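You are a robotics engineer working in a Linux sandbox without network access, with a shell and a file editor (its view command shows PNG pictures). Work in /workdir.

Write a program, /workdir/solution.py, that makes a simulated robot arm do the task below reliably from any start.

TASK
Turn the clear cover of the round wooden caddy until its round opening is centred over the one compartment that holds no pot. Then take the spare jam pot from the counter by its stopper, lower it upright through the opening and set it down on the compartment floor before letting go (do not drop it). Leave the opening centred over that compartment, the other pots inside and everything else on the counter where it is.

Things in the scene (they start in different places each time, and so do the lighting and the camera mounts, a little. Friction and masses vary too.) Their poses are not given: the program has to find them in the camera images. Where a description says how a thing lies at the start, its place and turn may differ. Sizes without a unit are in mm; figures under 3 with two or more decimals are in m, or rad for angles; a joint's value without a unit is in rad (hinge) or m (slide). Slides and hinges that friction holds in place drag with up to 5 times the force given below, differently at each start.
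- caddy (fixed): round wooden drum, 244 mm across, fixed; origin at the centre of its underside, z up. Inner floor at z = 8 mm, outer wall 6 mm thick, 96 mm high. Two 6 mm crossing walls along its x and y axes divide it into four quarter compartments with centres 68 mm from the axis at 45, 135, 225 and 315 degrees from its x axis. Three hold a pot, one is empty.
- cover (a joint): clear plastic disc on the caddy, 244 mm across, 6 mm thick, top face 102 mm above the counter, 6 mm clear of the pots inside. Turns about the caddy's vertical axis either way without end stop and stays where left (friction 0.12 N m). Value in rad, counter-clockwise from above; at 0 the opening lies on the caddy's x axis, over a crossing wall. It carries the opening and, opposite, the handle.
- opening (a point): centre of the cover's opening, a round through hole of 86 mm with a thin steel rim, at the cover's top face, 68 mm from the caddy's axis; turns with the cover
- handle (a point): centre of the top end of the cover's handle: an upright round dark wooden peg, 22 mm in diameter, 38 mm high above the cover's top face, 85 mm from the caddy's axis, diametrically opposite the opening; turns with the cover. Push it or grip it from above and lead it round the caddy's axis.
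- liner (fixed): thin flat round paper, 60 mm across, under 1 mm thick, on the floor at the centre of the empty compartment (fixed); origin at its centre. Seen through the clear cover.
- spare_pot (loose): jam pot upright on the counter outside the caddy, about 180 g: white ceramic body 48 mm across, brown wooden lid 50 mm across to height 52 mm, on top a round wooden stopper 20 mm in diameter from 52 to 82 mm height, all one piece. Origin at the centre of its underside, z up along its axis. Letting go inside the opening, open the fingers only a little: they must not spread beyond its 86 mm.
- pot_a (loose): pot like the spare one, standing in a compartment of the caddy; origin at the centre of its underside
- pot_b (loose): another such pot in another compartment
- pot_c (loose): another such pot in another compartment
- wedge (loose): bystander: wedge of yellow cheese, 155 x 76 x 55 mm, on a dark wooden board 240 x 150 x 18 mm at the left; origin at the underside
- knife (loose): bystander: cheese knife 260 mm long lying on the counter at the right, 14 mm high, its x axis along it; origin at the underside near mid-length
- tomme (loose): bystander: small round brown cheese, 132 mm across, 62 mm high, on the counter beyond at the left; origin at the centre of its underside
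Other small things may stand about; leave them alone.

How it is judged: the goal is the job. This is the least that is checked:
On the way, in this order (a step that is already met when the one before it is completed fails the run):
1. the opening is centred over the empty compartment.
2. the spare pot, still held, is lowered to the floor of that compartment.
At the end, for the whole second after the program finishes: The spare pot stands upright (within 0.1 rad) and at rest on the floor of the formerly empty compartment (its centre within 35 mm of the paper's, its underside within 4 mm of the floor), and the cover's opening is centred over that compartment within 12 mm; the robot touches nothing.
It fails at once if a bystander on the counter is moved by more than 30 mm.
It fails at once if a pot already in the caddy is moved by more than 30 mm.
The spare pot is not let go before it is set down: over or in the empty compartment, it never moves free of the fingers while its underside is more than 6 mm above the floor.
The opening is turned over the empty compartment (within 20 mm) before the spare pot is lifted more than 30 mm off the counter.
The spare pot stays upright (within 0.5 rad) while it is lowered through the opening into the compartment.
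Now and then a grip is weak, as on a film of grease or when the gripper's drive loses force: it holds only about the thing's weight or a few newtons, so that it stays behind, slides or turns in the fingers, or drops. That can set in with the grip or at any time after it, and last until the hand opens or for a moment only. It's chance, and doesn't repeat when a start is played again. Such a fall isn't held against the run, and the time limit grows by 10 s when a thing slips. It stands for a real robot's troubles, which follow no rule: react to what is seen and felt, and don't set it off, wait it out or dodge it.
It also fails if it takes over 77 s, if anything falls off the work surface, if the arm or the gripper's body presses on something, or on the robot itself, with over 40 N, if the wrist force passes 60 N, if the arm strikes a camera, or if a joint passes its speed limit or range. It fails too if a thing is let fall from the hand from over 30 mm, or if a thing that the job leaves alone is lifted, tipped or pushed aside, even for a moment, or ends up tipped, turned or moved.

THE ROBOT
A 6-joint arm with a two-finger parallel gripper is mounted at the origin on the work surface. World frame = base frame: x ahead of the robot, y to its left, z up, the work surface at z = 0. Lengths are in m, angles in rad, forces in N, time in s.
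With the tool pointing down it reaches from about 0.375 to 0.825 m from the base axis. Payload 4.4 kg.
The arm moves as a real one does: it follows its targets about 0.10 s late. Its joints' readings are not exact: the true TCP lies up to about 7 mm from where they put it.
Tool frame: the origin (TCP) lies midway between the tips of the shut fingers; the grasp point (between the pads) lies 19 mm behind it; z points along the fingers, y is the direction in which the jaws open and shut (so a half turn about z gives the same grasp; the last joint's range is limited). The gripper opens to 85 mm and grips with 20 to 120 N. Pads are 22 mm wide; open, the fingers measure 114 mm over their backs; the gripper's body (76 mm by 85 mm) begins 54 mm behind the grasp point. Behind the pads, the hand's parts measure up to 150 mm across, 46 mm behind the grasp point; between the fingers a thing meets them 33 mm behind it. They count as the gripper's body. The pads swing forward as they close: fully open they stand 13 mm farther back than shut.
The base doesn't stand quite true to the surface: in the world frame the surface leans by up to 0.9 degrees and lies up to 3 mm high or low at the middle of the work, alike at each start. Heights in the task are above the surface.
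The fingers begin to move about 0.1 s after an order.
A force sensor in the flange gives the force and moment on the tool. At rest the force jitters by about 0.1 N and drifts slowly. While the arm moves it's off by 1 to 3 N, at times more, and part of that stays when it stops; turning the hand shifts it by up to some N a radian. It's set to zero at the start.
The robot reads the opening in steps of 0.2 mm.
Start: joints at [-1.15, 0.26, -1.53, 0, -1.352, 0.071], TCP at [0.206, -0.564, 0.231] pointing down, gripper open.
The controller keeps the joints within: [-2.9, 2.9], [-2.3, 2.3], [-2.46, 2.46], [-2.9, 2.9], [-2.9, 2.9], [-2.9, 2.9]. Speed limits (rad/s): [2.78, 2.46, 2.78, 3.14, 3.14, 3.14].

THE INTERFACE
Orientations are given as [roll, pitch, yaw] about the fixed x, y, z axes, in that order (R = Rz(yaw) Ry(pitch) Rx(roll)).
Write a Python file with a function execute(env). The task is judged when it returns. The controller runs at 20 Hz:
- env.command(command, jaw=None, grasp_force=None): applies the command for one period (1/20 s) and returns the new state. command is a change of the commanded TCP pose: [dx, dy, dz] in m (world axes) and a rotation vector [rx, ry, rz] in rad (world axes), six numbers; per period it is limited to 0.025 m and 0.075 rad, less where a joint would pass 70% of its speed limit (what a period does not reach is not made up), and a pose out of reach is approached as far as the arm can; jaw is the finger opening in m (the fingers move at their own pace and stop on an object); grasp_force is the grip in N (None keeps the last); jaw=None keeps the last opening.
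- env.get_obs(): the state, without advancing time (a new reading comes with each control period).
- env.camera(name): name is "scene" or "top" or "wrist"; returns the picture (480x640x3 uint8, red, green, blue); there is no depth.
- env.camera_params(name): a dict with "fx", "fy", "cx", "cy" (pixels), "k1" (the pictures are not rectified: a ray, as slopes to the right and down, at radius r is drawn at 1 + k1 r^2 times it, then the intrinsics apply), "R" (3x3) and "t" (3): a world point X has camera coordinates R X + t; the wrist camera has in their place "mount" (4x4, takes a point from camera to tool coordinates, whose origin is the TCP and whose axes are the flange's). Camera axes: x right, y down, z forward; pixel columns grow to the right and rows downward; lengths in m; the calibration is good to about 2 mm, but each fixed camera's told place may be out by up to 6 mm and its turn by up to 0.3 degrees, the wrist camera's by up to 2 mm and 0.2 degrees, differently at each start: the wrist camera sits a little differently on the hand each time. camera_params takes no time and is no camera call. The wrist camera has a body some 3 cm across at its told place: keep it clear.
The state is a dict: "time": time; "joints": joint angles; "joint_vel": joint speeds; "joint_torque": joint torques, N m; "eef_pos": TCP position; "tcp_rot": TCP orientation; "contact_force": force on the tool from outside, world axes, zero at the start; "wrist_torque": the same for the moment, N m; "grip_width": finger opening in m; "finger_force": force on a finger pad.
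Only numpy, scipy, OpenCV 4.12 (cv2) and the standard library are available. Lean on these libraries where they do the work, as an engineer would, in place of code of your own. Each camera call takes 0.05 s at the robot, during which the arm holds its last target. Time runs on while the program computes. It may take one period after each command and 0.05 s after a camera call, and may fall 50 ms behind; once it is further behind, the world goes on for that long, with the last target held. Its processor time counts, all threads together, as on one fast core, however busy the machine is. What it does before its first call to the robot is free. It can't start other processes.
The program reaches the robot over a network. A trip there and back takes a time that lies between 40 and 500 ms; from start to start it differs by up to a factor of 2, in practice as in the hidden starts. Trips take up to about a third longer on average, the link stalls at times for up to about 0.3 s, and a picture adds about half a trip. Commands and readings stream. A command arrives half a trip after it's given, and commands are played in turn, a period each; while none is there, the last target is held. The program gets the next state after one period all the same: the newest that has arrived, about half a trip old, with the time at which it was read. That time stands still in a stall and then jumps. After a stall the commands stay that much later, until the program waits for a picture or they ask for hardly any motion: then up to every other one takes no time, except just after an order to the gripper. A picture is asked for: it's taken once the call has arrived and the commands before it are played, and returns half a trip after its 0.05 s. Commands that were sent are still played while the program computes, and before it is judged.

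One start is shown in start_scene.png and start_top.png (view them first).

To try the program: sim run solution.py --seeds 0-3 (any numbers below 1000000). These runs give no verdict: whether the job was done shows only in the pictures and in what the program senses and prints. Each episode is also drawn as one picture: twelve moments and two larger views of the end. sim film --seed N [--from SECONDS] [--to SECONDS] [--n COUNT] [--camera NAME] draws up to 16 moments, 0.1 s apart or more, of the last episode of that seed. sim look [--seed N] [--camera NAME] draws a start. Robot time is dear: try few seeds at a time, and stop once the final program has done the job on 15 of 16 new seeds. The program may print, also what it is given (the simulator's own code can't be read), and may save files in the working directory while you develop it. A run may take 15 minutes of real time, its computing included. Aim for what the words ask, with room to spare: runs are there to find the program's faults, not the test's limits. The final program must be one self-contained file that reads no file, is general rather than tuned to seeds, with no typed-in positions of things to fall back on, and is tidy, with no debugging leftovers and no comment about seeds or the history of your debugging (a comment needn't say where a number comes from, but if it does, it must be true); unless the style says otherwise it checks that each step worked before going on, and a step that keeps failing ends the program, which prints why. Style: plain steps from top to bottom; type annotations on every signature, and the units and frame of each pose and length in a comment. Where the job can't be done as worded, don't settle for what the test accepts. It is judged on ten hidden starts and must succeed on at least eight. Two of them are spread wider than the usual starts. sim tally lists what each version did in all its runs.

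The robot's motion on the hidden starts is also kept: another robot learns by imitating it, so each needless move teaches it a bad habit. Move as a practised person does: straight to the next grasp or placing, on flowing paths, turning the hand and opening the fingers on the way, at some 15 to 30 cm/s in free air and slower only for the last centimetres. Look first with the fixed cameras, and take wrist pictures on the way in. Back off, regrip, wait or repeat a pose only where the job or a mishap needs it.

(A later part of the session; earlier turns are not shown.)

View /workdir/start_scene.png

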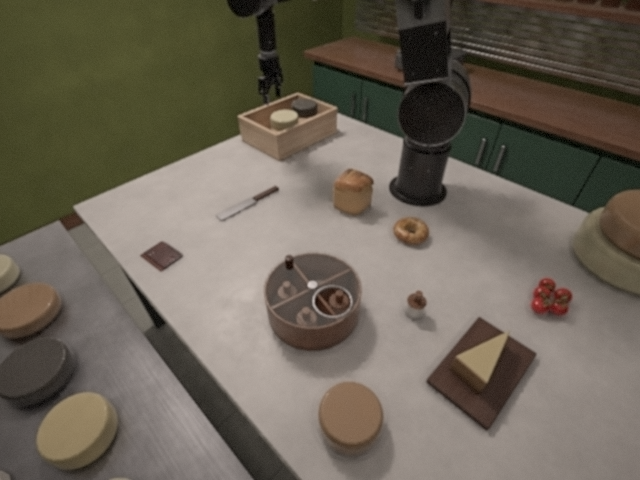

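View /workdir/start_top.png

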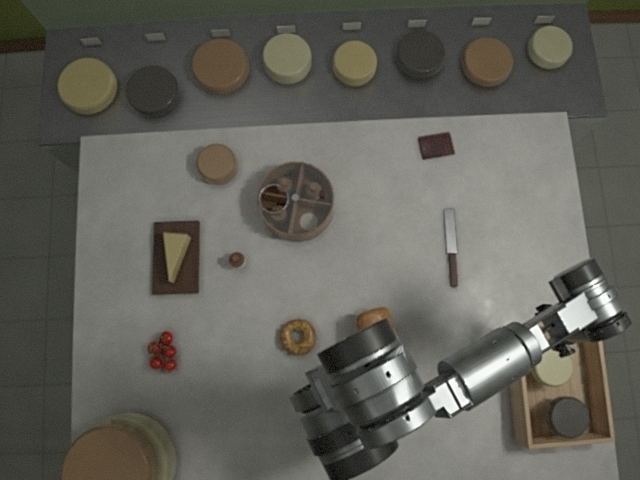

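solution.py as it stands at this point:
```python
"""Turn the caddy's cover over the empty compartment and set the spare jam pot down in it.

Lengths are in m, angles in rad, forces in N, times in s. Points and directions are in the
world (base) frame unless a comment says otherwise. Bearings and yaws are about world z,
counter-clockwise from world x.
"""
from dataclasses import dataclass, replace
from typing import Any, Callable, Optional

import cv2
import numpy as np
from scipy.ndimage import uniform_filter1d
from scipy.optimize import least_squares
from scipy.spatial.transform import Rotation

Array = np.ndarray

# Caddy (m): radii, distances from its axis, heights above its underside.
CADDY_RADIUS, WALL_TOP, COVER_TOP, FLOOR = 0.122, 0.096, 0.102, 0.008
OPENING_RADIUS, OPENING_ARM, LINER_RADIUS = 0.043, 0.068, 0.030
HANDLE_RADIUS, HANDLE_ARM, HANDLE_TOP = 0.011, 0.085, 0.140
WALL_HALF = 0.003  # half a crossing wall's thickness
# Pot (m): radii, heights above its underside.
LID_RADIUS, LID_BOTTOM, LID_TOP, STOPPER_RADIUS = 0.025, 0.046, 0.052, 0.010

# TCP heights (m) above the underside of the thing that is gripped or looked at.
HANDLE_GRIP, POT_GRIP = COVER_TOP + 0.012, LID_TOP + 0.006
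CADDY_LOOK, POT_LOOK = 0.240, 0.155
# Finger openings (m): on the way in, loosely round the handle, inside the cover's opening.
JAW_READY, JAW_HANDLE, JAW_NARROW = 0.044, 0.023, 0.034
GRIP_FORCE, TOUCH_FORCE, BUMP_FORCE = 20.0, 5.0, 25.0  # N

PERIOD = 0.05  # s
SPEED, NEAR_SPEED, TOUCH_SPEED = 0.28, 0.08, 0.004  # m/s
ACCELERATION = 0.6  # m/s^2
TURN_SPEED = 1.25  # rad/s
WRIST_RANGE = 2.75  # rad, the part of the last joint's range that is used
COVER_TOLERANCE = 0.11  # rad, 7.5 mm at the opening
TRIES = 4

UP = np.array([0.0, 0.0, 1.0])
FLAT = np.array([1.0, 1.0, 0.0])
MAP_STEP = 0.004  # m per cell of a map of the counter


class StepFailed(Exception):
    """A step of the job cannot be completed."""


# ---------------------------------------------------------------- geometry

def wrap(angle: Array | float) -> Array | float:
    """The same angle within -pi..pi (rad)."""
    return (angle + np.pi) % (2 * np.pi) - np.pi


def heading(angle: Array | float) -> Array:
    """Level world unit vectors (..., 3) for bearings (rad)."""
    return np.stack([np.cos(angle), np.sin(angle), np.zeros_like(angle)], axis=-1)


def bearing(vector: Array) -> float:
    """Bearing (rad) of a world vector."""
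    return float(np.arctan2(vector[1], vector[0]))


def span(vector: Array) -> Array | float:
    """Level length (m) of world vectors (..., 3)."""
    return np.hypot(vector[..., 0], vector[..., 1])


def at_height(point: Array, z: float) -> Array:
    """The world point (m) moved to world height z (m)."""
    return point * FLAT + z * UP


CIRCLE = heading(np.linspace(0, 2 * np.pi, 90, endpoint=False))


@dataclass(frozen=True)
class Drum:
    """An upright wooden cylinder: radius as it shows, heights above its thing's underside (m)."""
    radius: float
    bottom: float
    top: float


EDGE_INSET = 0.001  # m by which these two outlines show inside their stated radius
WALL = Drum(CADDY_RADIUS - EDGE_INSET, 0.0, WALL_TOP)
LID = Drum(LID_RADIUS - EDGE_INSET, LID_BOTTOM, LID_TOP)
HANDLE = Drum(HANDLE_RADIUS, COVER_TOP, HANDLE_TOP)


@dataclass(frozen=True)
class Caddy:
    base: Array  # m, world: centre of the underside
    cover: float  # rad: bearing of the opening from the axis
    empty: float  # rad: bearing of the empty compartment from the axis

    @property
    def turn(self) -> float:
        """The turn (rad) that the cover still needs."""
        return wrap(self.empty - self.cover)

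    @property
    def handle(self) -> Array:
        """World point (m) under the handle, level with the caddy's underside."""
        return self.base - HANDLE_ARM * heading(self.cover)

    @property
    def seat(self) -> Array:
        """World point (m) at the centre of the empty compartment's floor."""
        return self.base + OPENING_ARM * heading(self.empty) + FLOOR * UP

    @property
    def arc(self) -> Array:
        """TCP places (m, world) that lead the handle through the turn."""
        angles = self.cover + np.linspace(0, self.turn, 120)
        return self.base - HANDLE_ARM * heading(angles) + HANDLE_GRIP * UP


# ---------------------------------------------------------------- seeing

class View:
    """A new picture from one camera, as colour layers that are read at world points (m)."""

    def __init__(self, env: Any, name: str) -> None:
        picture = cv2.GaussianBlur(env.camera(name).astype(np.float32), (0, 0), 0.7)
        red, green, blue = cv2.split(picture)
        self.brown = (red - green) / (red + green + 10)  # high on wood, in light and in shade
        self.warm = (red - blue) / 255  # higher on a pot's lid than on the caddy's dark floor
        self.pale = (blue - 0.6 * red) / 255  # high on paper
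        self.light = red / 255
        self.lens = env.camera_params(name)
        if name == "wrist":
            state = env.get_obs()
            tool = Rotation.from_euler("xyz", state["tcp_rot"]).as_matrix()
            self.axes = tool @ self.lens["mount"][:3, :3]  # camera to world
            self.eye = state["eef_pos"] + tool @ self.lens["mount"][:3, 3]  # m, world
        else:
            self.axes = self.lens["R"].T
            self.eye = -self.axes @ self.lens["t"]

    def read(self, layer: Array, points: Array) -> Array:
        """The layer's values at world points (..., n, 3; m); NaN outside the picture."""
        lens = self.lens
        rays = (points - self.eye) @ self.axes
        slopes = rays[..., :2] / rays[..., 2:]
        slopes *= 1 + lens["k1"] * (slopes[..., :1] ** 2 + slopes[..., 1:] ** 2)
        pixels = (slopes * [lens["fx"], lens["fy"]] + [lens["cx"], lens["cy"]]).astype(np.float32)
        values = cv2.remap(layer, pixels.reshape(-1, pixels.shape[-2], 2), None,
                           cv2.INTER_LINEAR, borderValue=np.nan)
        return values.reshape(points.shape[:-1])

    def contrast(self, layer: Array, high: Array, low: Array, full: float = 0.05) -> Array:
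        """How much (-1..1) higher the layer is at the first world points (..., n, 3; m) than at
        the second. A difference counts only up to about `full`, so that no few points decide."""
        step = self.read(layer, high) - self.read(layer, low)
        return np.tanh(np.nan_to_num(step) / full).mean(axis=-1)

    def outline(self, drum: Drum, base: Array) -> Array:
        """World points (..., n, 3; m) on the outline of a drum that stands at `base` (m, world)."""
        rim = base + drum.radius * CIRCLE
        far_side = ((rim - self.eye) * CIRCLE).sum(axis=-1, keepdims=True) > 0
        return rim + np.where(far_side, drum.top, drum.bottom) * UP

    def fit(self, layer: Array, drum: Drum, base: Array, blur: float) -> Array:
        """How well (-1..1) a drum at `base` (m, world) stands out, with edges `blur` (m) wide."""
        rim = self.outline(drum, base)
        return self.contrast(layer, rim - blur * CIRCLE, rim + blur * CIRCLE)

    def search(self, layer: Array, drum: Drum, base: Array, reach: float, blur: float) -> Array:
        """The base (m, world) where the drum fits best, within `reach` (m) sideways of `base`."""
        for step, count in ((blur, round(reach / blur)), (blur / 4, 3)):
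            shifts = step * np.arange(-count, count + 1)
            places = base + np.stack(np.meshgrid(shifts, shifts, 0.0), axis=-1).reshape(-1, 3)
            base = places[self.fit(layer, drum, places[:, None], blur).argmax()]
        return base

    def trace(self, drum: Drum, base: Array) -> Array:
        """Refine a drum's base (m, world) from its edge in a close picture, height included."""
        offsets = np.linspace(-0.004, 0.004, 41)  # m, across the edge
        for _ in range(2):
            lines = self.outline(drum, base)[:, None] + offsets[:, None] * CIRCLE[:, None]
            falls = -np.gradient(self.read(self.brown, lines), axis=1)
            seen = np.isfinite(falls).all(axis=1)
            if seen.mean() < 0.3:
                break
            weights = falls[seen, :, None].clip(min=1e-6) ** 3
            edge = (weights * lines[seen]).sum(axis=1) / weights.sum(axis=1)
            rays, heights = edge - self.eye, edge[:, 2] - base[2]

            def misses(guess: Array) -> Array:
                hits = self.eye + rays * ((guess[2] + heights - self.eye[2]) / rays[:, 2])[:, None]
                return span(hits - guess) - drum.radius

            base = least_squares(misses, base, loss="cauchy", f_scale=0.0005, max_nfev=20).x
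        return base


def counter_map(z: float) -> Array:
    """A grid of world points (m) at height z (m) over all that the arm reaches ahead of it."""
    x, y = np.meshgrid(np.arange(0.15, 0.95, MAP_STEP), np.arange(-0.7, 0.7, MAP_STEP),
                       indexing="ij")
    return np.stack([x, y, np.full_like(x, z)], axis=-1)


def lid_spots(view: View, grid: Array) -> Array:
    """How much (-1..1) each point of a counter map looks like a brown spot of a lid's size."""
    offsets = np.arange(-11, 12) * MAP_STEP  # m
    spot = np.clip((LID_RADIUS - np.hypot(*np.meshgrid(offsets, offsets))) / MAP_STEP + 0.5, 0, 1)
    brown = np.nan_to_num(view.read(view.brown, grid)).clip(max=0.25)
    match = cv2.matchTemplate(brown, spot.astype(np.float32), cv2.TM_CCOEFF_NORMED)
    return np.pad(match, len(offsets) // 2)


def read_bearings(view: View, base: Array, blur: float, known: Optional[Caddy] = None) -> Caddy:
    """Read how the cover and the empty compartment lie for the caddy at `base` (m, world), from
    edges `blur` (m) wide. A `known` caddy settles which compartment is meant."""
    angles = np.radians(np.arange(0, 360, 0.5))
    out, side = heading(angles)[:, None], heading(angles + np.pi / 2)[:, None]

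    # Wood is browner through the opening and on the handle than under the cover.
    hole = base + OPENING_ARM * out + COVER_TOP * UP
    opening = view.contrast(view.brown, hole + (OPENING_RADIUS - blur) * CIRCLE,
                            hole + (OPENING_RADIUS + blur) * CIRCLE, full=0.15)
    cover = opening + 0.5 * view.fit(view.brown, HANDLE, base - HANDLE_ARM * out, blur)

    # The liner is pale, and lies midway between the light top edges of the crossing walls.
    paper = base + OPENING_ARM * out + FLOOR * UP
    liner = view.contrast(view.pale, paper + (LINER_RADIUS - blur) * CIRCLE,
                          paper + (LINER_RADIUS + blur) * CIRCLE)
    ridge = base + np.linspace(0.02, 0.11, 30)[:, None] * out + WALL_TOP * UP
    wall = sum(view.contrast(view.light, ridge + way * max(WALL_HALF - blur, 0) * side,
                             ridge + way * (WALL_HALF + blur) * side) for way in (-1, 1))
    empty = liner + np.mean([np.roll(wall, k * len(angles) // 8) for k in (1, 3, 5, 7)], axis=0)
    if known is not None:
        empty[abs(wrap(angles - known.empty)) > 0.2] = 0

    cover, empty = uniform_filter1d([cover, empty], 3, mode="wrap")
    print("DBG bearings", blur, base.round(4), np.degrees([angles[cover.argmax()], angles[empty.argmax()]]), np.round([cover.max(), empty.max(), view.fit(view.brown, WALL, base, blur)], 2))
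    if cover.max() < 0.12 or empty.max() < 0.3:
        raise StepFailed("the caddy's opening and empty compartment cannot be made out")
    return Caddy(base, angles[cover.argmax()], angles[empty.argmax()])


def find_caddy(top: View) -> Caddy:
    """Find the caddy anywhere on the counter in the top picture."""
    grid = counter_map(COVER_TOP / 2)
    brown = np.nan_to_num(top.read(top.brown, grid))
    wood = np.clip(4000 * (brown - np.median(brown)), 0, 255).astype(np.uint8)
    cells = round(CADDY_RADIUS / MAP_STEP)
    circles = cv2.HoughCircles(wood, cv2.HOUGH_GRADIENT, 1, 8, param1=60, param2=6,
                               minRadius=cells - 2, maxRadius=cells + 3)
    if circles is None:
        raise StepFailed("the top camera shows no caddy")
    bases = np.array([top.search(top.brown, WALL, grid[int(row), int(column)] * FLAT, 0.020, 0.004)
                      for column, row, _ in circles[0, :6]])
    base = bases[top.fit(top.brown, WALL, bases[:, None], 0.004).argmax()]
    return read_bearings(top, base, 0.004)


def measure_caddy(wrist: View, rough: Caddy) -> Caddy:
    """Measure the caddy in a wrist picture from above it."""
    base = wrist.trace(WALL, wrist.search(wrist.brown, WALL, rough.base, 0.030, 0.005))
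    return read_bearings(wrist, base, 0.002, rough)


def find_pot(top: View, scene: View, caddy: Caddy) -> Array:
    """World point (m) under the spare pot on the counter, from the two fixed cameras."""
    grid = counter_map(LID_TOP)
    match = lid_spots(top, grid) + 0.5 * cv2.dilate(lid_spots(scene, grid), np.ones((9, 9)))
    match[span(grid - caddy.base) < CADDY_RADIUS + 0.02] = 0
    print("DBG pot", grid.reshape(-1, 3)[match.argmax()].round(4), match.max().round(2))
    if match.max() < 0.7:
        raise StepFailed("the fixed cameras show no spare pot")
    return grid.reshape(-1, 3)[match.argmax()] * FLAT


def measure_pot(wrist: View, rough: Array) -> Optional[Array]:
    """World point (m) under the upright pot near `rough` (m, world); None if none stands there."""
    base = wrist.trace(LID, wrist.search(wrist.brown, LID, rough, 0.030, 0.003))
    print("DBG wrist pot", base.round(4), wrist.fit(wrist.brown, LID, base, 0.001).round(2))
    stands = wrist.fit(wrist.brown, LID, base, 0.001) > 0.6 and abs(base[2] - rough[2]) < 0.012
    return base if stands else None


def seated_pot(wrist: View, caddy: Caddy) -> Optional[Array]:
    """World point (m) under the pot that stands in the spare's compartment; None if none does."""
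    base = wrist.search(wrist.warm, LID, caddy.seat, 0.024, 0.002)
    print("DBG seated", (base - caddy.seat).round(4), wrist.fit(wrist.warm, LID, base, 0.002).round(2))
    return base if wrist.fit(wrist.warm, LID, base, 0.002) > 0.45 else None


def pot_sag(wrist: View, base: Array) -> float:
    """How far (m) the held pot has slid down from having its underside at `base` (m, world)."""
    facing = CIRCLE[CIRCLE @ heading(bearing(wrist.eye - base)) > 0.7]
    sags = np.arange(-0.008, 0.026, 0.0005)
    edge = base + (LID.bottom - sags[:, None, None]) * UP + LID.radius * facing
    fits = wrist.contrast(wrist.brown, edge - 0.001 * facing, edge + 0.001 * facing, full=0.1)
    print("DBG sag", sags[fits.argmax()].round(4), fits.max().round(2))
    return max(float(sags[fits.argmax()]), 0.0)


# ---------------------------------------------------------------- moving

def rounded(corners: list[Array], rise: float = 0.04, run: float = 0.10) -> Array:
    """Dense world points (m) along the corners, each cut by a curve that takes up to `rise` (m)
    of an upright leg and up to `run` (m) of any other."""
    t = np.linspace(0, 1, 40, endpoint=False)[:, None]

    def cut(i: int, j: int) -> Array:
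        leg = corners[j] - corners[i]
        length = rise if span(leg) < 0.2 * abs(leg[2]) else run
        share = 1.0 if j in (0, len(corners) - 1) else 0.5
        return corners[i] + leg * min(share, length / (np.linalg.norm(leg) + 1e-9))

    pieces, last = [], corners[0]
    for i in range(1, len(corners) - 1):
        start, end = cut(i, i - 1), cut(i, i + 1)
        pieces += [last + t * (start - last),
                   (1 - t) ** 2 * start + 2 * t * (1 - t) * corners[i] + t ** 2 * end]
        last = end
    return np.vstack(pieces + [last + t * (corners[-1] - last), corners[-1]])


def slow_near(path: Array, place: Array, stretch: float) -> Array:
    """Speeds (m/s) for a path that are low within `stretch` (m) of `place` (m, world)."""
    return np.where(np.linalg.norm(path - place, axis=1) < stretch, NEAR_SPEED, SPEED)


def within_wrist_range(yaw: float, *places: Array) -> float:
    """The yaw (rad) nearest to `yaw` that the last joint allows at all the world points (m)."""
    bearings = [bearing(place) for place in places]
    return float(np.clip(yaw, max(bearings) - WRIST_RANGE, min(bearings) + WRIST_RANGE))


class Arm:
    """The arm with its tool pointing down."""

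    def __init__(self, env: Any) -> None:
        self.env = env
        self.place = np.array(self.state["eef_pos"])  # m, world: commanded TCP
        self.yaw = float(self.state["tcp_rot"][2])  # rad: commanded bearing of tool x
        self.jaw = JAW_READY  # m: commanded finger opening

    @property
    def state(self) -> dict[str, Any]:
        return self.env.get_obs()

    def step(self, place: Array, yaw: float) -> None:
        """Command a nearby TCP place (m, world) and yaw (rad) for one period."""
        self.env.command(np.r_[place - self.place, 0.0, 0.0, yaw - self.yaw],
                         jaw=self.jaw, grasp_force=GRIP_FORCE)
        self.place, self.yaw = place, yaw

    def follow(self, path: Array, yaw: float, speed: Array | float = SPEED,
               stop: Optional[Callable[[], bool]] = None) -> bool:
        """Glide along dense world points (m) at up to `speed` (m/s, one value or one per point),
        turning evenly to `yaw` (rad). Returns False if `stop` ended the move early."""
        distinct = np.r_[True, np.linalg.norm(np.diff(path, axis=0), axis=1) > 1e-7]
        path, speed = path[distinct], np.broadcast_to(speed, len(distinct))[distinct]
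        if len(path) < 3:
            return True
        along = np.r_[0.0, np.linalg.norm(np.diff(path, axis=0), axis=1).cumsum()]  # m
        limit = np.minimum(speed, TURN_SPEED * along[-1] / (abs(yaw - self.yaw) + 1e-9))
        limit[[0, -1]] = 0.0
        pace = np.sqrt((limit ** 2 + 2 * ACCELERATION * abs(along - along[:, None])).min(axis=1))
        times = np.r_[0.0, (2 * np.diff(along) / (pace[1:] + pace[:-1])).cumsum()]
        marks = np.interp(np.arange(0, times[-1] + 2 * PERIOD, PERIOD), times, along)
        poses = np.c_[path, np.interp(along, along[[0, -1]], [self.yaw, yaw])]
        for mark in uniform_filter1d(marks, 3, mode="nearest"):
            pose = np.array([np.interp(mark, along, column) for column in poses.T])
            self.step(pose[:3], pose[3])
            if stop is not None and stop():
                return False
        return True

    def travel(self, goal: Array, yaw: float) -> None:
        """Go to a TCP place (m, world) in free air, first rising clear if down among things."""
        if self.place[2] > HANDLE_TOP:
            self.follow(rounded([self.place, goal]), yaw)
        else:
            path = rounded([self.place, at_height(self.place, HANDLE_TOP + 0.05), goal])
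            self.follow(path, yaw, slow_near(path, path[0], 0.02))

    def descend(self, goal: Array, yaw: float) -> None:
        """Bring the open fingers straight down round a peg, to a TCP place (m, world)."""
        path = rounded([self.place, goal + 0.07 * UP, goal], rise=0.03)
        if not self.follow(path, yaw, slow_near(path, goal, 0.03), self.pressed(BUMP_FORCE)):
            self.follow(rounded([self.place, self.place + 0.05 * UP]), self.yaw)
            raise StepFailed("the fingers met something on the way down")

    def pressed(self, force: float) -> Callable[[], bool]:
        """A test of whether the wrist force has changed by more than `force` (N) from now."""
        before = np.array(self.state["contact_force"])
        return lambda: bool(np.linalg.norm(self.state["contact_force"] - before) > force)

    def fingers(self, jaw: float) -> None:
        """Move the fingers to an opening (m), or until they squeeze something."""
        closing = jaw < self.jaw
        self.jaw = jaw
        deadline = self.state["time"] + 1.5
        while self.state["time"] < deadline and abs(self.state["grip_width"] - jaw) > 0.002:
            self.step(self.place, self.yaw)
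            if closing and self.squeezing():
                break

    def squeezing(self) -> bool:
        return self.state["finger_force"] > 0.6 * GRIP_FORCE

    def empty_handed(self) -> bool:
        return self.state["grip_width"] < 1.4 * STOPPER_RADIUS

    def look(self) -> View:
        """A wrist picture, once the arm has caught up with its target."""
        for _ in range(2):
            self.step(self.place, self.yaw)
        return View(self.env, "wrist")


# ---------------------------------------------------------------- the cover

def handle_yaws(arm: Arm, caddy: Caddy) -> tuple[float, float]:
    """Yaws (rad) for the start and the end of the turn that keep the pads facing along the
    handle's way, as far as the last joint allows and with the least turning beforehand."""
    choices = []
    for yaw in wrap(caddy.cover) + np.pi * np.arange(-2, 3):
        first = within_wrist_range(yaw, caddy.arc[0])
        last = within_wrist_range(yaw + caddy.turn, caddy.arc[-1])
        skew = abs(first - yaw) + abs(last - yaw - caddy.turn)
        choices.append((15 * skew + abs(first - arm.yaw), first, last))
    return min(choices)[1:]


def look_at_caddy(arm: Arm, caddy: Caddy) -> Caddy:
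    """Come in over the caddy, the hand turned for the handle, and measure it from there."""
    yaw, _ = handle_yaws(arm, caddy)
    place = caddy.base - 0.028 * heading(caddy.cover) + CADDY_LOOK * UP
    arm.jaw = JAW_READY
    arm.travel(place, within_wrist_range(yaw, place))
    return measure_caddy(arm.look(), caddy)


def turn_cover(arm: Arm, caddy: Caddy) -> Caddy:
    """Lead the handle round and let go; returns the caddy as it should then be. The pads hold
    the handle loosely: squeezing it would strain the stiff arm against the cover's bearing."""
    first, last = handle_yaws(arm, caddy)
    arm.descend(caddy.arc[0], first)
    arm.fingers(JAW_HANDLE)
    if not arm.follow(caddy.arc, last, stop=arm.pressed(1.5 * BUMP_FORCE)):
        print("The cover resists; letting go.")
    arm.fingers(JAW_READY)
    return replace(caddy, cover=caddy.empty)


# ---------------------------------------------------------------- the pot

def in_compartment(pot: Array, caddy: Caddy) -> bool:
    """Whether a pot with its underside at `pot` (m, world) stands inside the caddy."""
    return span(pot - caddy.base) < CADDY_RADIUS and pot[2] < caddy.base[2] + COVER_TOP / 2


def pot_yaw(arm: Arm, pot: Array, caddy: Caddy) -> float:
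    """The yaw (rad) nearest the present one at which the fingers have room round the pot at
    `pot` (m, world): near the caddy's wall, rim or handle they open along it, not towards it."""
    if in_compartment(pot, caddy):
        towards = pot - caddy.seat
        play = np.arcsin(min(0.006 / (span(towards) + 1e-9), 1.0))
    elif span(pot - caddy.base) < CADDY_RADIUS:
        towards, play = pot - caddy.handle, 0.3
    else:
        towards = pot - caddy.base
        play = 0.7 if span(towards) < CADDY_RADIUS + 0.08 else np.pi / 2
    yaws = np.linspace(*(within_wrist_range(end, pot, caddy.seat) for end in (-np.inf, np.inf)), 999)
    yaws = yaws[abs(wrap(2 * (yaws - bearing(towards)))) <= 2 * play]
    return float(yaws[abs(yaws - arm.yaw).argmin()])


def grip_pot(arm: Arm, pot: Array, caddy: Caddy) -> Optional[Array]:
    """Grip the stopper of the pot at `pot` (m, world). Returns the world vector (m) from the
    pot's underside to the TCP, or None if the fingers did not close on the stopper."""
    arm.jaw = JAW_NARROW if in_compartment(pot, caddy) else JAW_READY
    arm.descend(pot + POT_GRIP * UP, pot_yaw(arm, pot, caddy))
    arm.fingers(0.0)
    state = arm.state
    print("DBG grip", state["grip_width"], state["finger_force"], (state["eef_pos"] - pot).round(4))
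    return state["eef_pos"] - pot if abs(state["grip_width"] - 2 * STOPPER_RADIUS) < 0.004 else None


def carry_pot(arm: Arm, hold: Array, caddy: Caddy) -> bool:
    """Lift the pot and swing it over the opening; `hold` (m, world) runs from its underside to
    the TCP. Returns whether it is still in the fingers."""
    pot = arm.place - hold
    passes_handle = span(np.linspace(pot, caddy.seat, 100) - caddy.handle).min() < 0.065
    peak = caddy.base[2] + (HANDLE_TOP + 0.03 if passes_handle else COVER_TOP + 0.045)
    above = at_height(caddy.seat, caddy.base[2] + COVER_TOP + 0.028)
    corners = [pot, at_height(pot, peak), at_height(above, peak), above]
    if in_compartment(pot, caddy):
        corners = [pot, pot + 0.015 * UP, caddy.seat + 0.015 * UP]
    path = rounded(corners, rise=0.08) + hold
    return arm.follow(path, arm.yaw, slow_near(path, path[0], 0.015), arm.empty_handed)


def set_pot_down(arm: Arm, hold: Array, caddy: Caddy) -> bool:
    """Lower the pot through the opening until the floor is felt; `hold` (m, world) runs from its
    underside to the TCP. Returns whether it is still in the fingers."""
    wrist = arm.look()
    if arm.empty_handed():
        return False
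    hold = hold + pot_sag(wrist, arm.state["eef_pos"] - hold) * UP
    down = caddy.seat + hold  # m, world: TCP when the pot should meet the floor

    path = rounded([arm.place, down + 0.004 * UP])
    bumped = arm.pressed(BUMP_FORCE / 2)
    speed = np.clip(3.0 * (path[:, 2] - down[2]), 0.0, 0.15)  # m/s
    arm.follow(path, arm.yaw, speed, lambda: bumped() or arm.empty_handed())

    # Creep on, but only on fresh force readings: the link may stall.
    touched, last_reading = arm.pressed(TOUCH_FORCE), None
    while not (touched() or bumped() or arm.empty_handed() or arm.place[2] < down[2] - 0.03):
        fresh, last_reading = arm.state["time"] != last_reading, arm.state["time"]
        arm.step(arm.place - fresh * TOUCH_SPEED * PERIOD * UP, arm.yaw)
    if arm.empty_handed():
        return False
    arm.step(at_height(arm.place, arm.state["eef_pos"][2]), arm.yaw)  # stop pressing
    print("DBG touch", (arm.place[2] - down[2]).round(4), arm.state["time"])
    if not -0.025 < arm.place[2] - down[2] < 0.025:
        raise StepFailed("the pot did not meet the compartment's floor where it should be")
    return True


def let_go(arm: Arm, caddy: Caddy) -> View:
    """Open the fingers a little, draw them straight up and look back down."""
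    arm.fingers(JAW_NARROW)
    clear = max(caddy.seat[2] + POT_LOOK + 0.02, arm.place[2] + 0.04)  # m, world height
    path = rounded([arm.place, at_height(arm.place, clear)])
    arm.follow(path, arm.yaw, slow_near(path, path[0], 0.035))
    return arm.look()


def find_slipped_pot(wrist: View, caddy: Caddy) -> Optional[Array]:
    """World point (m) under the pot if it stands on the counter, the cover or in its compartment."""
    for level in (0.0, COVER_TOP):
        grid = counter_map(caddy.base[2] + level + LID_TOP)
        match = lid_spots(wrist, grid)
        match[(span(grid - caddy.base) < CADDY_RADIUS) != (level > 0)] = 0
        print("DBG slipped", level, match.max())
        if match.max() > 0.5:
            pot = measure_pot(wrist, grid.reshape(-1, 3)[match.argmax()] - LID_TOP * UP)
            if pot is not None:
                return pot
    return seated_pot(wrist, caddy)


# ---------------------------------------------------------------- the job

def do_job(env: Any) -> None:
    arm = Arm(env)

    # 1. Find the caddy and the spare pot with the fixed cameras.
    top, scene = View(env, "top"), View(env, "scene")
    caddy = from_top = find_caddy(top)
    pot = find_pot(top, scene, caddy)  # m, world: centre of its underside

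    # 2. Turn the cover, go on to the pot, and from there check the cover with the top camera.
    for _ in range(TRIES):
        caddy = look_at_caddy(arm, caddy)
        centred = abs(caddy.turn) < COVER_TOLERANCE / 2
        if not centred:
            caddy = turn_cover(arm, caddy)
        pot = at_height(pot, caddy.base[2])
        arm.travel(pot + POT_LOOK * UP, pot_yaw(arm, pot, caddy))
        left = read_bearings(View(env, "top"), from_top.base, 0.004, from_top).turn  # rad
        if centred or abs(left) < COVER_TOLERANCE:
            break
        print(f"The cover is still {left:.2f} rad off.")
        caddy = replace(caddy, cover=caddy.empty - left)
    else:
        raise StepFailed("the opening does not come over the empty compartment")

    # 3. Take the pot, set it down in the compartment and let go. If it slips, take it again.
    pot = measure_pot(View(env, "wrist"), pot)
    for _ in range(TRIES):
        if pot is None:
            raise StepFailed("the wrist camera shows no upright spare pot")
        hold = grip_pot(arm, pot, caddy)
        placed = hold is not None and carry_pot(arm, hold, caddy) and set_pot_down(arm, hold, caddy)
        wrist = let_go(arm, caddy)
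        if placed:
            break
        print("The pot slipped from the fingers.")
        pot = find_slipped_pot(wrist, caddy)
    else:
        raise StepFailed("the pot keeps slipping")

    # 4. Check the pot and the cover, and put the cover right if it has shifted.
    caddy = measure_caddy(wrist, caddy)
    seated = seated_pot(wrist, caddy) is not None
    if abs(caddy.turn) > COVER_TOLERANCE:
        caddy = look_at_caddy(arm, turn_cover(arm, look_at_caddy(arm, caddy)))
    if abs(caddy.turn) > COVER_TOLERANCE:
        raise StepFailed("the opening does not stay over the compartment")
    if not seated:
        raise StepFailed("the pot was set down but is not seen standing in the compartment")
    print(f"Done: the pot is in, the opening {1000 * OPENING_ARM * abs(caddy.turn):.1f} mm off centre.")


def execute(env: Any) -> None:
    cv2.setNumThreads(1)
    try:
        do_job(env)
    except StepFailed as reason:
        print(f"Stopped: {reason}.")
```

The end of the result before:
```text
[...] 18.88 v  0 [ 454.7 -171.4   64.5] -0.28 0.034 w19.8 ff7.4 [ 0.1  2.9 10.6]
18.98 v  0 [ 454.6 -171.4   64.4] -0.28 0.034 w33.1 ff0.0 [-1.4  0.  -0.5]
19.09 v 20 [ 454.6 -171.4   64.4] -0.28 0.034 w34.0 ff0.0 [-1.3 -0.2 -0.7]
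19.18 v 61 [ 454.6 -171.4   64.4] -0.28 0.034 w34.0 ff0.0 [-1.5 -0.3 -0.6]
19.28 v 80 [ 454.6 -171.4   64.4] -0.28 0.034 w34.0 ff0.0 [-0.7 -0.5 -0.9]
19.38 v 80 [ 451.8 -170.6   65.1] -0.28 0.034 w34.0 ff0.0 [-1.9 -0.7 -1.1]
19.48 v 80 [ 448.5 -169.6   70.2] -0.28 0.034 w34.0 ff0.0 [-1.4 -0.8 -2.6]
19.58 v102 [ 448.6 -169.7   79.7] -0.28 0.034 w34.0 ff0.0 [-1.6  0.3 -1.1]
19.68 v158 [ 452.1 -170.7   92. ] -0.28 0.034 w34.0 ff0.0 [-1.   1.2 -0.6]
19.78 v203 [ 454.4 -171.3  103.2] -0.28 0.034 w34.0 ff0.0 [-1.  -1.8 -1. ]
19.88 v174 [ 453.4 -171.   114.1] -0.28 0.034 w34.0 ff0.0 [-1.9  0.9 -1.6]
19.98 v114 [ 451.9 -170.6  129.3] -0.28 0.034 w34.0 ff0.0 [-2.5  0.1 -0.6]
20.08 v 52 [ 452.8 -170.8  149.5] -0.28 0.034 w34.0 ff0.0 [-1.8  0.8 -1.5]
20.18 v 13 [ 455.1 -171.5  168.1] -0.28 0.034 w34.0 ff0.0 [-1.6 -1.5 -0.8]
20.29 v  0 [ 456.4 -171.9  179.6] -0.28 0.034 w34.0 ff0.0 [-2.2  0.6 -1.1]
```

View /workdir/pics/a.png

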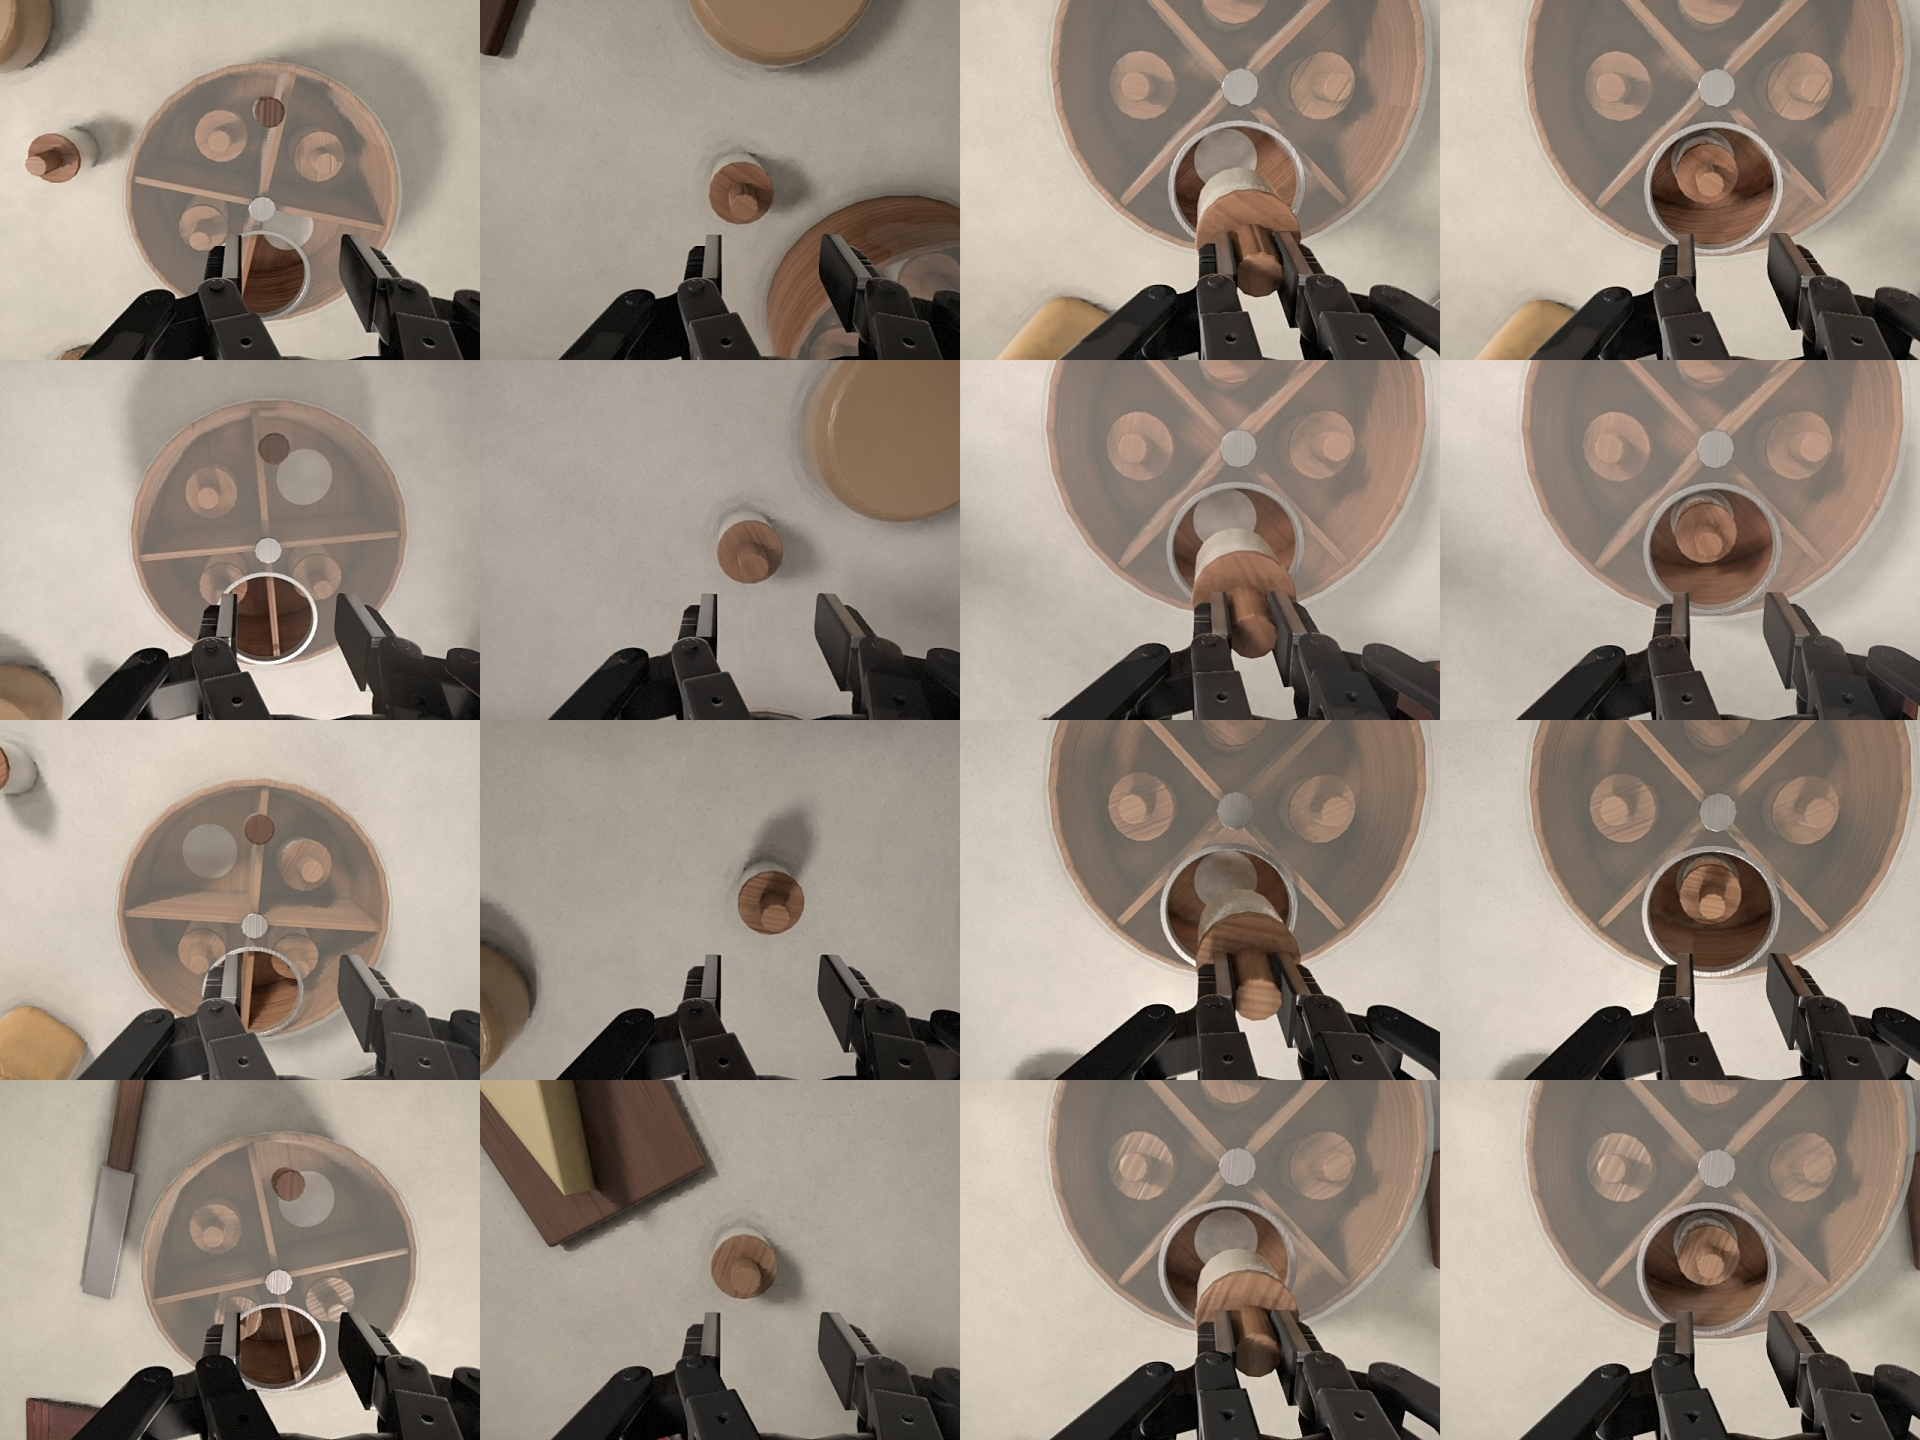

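```bash
cd /workdir; python3 - <<'E'
s=open('solution.py').read()
a=s.index("def slow_near"); b=s.index("def within_wrist_range")
s=s[:a]+'''def slow_near(path: Array, place: Array) -> Array:
    """Speeds (m/s) for a path of world points (m) that fall off close to `place` (m, world)."""
    return np.minimum(NEAR_SPEED + 4.0 * np.linalg.norm(path - place, axis=1), SPEED)


'''+s[b:]
import re
s=re.sub(r"slow_near\(path, (path\[0\]|goal), [0-9.]+\)",r"slow_near(path, \1)",s)
s=s.replace("0.28, 0.08, 0.004","0.28, 0.025, 0.004").replace("0.044, 0.023, 0.034","0.044, 0.023, 0.036")
s=s.replace('''    def look(self) -> View:
        """A wrist picture, once the arm has caught up with its target."""
        for _ in range(2):
            self.step(self.place, self.yaw)
''','''    def catch_up(self, periods: int) -> None:
        """Keep the target, for the arm follows it late."""
        for _ in range(periods):
            self.step(self.place, self.yaw)

    def look(self) -> View:
        """A wrist picture from the commanded place."""
        self.catch_up(2)
''')
s=s.replace('''    if not arm.follow(caddy.arc, last, stop=arm.pressed(1.5 * BUMP_FORCE)):
        print(''','''    if arm.follow(caddy.arc, last, stop=arm.pressed(1.5 * BUMP_FORCE)):
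        arm.catch_up(3)
    else:
        print(''')
s=s.replace("np.clip(3.0 * (path[:, 2] - down[2]), 0.0, 0.15)","np.clip(4.0 * (path[:, 2] - down[2]), TOUCH_SPEED, 0.16)")
open('solution.py','w').write(s)
E
mv data/run_* old/; cat solution.py tail.py > run.py; sim run run.py --seeds 4-11 | grep -v drawn
```

```text
seed 4: ran (19.87 s, 0.12 s of it while the program computed)
  peaks (forces smoothed over 0.04 s; joint_speed as a share of its limit): {'wrist_N': 13.49, 'joint_speed': 0.36}
  printed:
    DBG bearings 0.004 [0.596 0.008 0.   ] [208.5 251.5] [0.4  1.48 0.3 ]
    DBG pot [0.566 0.348 0.052] 1.4
    DBG bearings 0.002 [ 0.6003  0.0105 -0.008 ] [209. 251.] [0.78 2.42 0.63]
    DBG bearings 0.004 [0.596 0.008 0.   ] [251. 251.] [0.44 2.17 0.42]
    DBG wrist pot [ 0.5629  0.3506 -0.0066] 0.87
    DBG grip 0.019278 21.196139752864838 [0.0003 0.0003 0.0594]
    DBG sag 0.0 0.7
    DBG touch 0.0026 16.5583
    DBG bearings 0.002 [ 0.6007  0.0091 -0.0085] [253.  250.5] [0.49 1.2  0.38]
    DBG seated [0.0005 0.002  0.    ] 0.93
    Done: the pot is in, the opening 3.0 mm off centre.
    saved data/run_17475353.pkl
seed 5: ran (20.32 s, 0.13 s of it while the program computed)
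  peaks (forces smoothed over 0.04 s; joint_speed as a share of its limit): {'wrist_N': 16.86, 'joint_speed': 0.44}
  printed:
    DBG bearings 0.004 [0.56  0.077 0.   ] [279. 341.] [0.51 1.65 0.38]
    DBG pot [0.406 0.404 0.052] 1.29
    DBG bearings 0.002 [ 0.555   0.0764 -0.0063] [279.5 340. ] [0.74 2.65 0.6 ]
    DBG bearings 0.004 [0.56  0.077 0.   ] [341.  341.5] [0.57 1.6  0.35]
    DBG wrist pot [ 0.4035  0.405  -0.0037] 0.9
    DBG grip 0.019278 21.351394057273865 [0.0003 0.0003 0.0594]
    DBG sag -0.0005 0.74
    DBG touch 0.0003 17.0
    DBG bearings 0.002 [ 0.5582  0.0781 -0.006 ] [342.5 340.5] [0.47 1.33 0.42]
    DBG seated [-0.004  -0.0035  0.    ] 0.9
    Done: the pot is in, the opening 2.4 mm off centre.
    saved data/run_17475276.pkl
seed 6: ran (19.89 s, 0.12 s of it while the program computed)
  peaks (forces smoothed over 0.04 s; joint_speed as a share of its limit): {'wrist_N': 12.24, 'joint_speed': 0.45}
  printed:
    DBG bearings 0.004 [ 0.608 -0.023  0.   ] [  0.  209.5] [0.35 1.49 0.42]
    DBG pot [0.594 0.244 0.052] 1.41
    DBG bearings 0.002 [ 0.606  -0.0198 -0.0044] [  0. 208.] [0.86 2.47 0.61]
    DBG bearings 0.004 [ 0.608 -0.023  0.   ] [209.5 209. ] [0.35 1.68 0.45]
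    DBG wrist pot [ 0.5919  0.2493 -0.0041] 0.94
    DBG grip 0.01904 22.4861678481102 [0.0002 0.0003 0.0592]
    DBG sag -0.003 0.73
    DBG touch 0.0021 16.6333
    DBG bearings 0.002 [ 0.6045 -0.0188 -0.0055] [209.5 208. ] [0.62 1.23 0.49]
    DBG seated [0.0015 0.0005 0.    ] 0.9
    Done: the pot is in, the opening 1.8 mm off centre.
    saved data/run_17475288.pkl
seed 7: ran (20.8 s, 0.14 s of it while the program computed)
  peaks (forces smoothed over 0.04 s; joint_speed as a share of its limit): {'wrist_N': 15.19, 'joint_speed': 0.47}
  printed:
    DBG bearings 0.004 [0.537 0.007 0.   ] [236.   18.5] [0.54 1.89 0.38]
    DBG pot [0.454 0.204 0.052] 1.41
    DBG bearings 0.002 [ 0.5328  0.0109 -0.0048] [236.  18.] [0.83 2.23 0.62]
    DBG bearings 0.004 [0.537 0.007 0.   ] [17.  18.5] [0.57 1.72 0.36]
    DBG wrist pot [ 0.4519  0.2055 -0.0028] 0.94
    DBG grip 0.019278 20.8185938000679 [0.0004 0.0001 0.059 ]
    DBG sag 0.001 0.76
    DBG touch -0.0009 17.525
    DBG bearings 0.002 [ 0.5328  0.011  -0.0042] [15.5 18.5] [0.44 0.53 0.4 ]
    DBG seated [ 0.    -0.001  0.   ] 0.92
    Done: the pot is in, the opening 3.6 mm off centre.
    saved data/run_17476137.pkl
seed 8: ran (20.35 s, 0.17 s of it while the program computed)
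  peaks (forces smoothed over 0.04 s; joint_speed as a share of its limit): {'wrist_N': 21.15, 'joint_speed': 0.46}
  printed:
    DBG bearings 0.004 [ 0.574 -0.015  0.   ] [ 99.5 311. ] [0.7  1.62 0.33]
    DBG pot [0.466 0.144 0.052] 1.39
    DBG bearings 0.002 [ 0.5716 -0.0088 -0.0043] [ 98.5 310. ] [0.89 2.42 0.63]
    DBG bearings 0.004 [ 0.574 -0.015  0.   ] [310.5 311. ] [0.52 1.62 0.4 ]
    DBG wrist pot [ 0.4579  0.1481 -0.0035] 0.93
    DBG grip 0.019278 21.000065803527832 [0.0005 0.0004 0.0595]
    DBG sag 0.0005 0.66
    DBG touch 0.0002 17.05
    DBG bearings 0.002 [ 0.5695 -0.009  -0.004 ] [311.5 310.5] [0.47 0.83 0.4 ]
    DBG seated [0.001 0.001 0.   ] 0.94
    Done: the pot is in, the opening 1.2 mm off centre.
    saved data/run_17502656.pkl
seed 9: ran (20.14 s, 0.05 s of it while the program computed)
  peaks (forces smoothed over 0.04 s; joint_speed as a share of its limit): {'wrist_N': 11.91, 'joint_speed': 0.47}
  printed:
    DBG bearings 0.004 [ 0.53  -0.045  0.   ] [ 92.5 309.5] [0.64 1.92 0.4 ]
    DBG pot [0.59  0.252 0.052] 1.41
    DBG bearings 0.002 [ 0.5219 -0.0433 -0.004 ] [ 92.  309.5] [0.79 2.25 0.62]
    DBG bearings 0.004 [ 0.53  -0.045  0.   ] [309.5 309.5] [0.58 1.88 0.38]
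    DBG wrist pot [ 0.5773  0.2484 -0.0033] 0.84
    DBG grip 0.01904 21.353445053100586 [0.0005 0.0002 0.0595]
    DBG sag -0.0005 0.62
    DBG touch 0.0017 16.8833
    DBG bearings 0.002 [ 0.519  -0.0451 -0.0042] [310.5 309. ] [0.46 1.14 0.38]
    DBG seated [0.003 0.001 0.   ] 0.93
    Done: the pot is in, the opening 1.8 mm off centre.
    saved data/run_17501077.pkl
seed 10: ran (19.79 s, 0.12 s of it while the program computed)
  peaks (forces smoothed over 0.04 s; joint_speed as a share of its limit): {'wrist_N': 14.89, 'joint_speed': 0.41}
  printed:
    DBG bearings 0.004 [ 0.531 -0.046  0.   ] [262.  306.5] [0.39 1.97 0.44]
    DBG pot [0.526 0.296 0.052] 1.42
    DBG bearings 0.002 [ 0.531  -0.0439 -0.0051] [261. 306.] [0.82 2.59 0.67]
    DBG bearings 0.004 [ 0.531 -0.046  0.   ] [305.  306.5] [0.4  1.91 0.4 ]
    DBG wrist pot [ 0.5234  0.2944 -0.0041] 0.93
    DBG grip 0.019278 21.098126471042633 [0.0007 0.0001 0.0596]
    DBG sag 0.001 0.69
    DBG touch 0.0003 16.4917
    DBG bearings 0.002 [ 0.5297 -0.0431 -0.0057] [306. 306.] [0.58 1.19 0.44]
    DBG seated [ 0.0025 -0.0005  0.    ] 0.95
    Done: the pot is in, the opening 0.0 mm off centre.
    saved data/run_17499824.pkl
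seed 11: ran (18.88 s, 0.12 s of it while the program computed)
  peaks (forces smoothed over 0.04 s; joint_speed as a share of its limit): {'wrist_N': 12.68, 'joint_speed': 0.34}
  printed:
    DBG bearings 0.004 [ 0.477 -0.114  0.   ] [153. 121.] [0.51 2.05 0.45]
    DBG pot [0.478 0.288 0.052] 1.38
    DBG bearings 0.002 [ 0.4797 -0.1126 -0.0035] [153. 120.] [0.75 2.04 0.68]
    DBG bearings 0.004 [ 0.477 -0.114  0.   ] [117.5 121. ] [0.48 2.01 0.51]
    DBG wrist pot [ 0.4835  0.2872 -0.0035] 0.96
    DBG grip 0.01904 21.254222095012665 [0.0006 0.0001 0.0593]
    DBG sag 0.005 0.8
    DBG touch 0.002 15.6583
    DBG bearings 0.002 [ 0.4771 -0.1127 -0.0051] [115.  120.5] [0.59 1.51 0.49]
    DBG seated [0.0015 0.001  0.    ] 0.88
    Done: the pot is in, the opening 6.5 mm off centre.
    saved data/run_17503465.pkl
8 run
```

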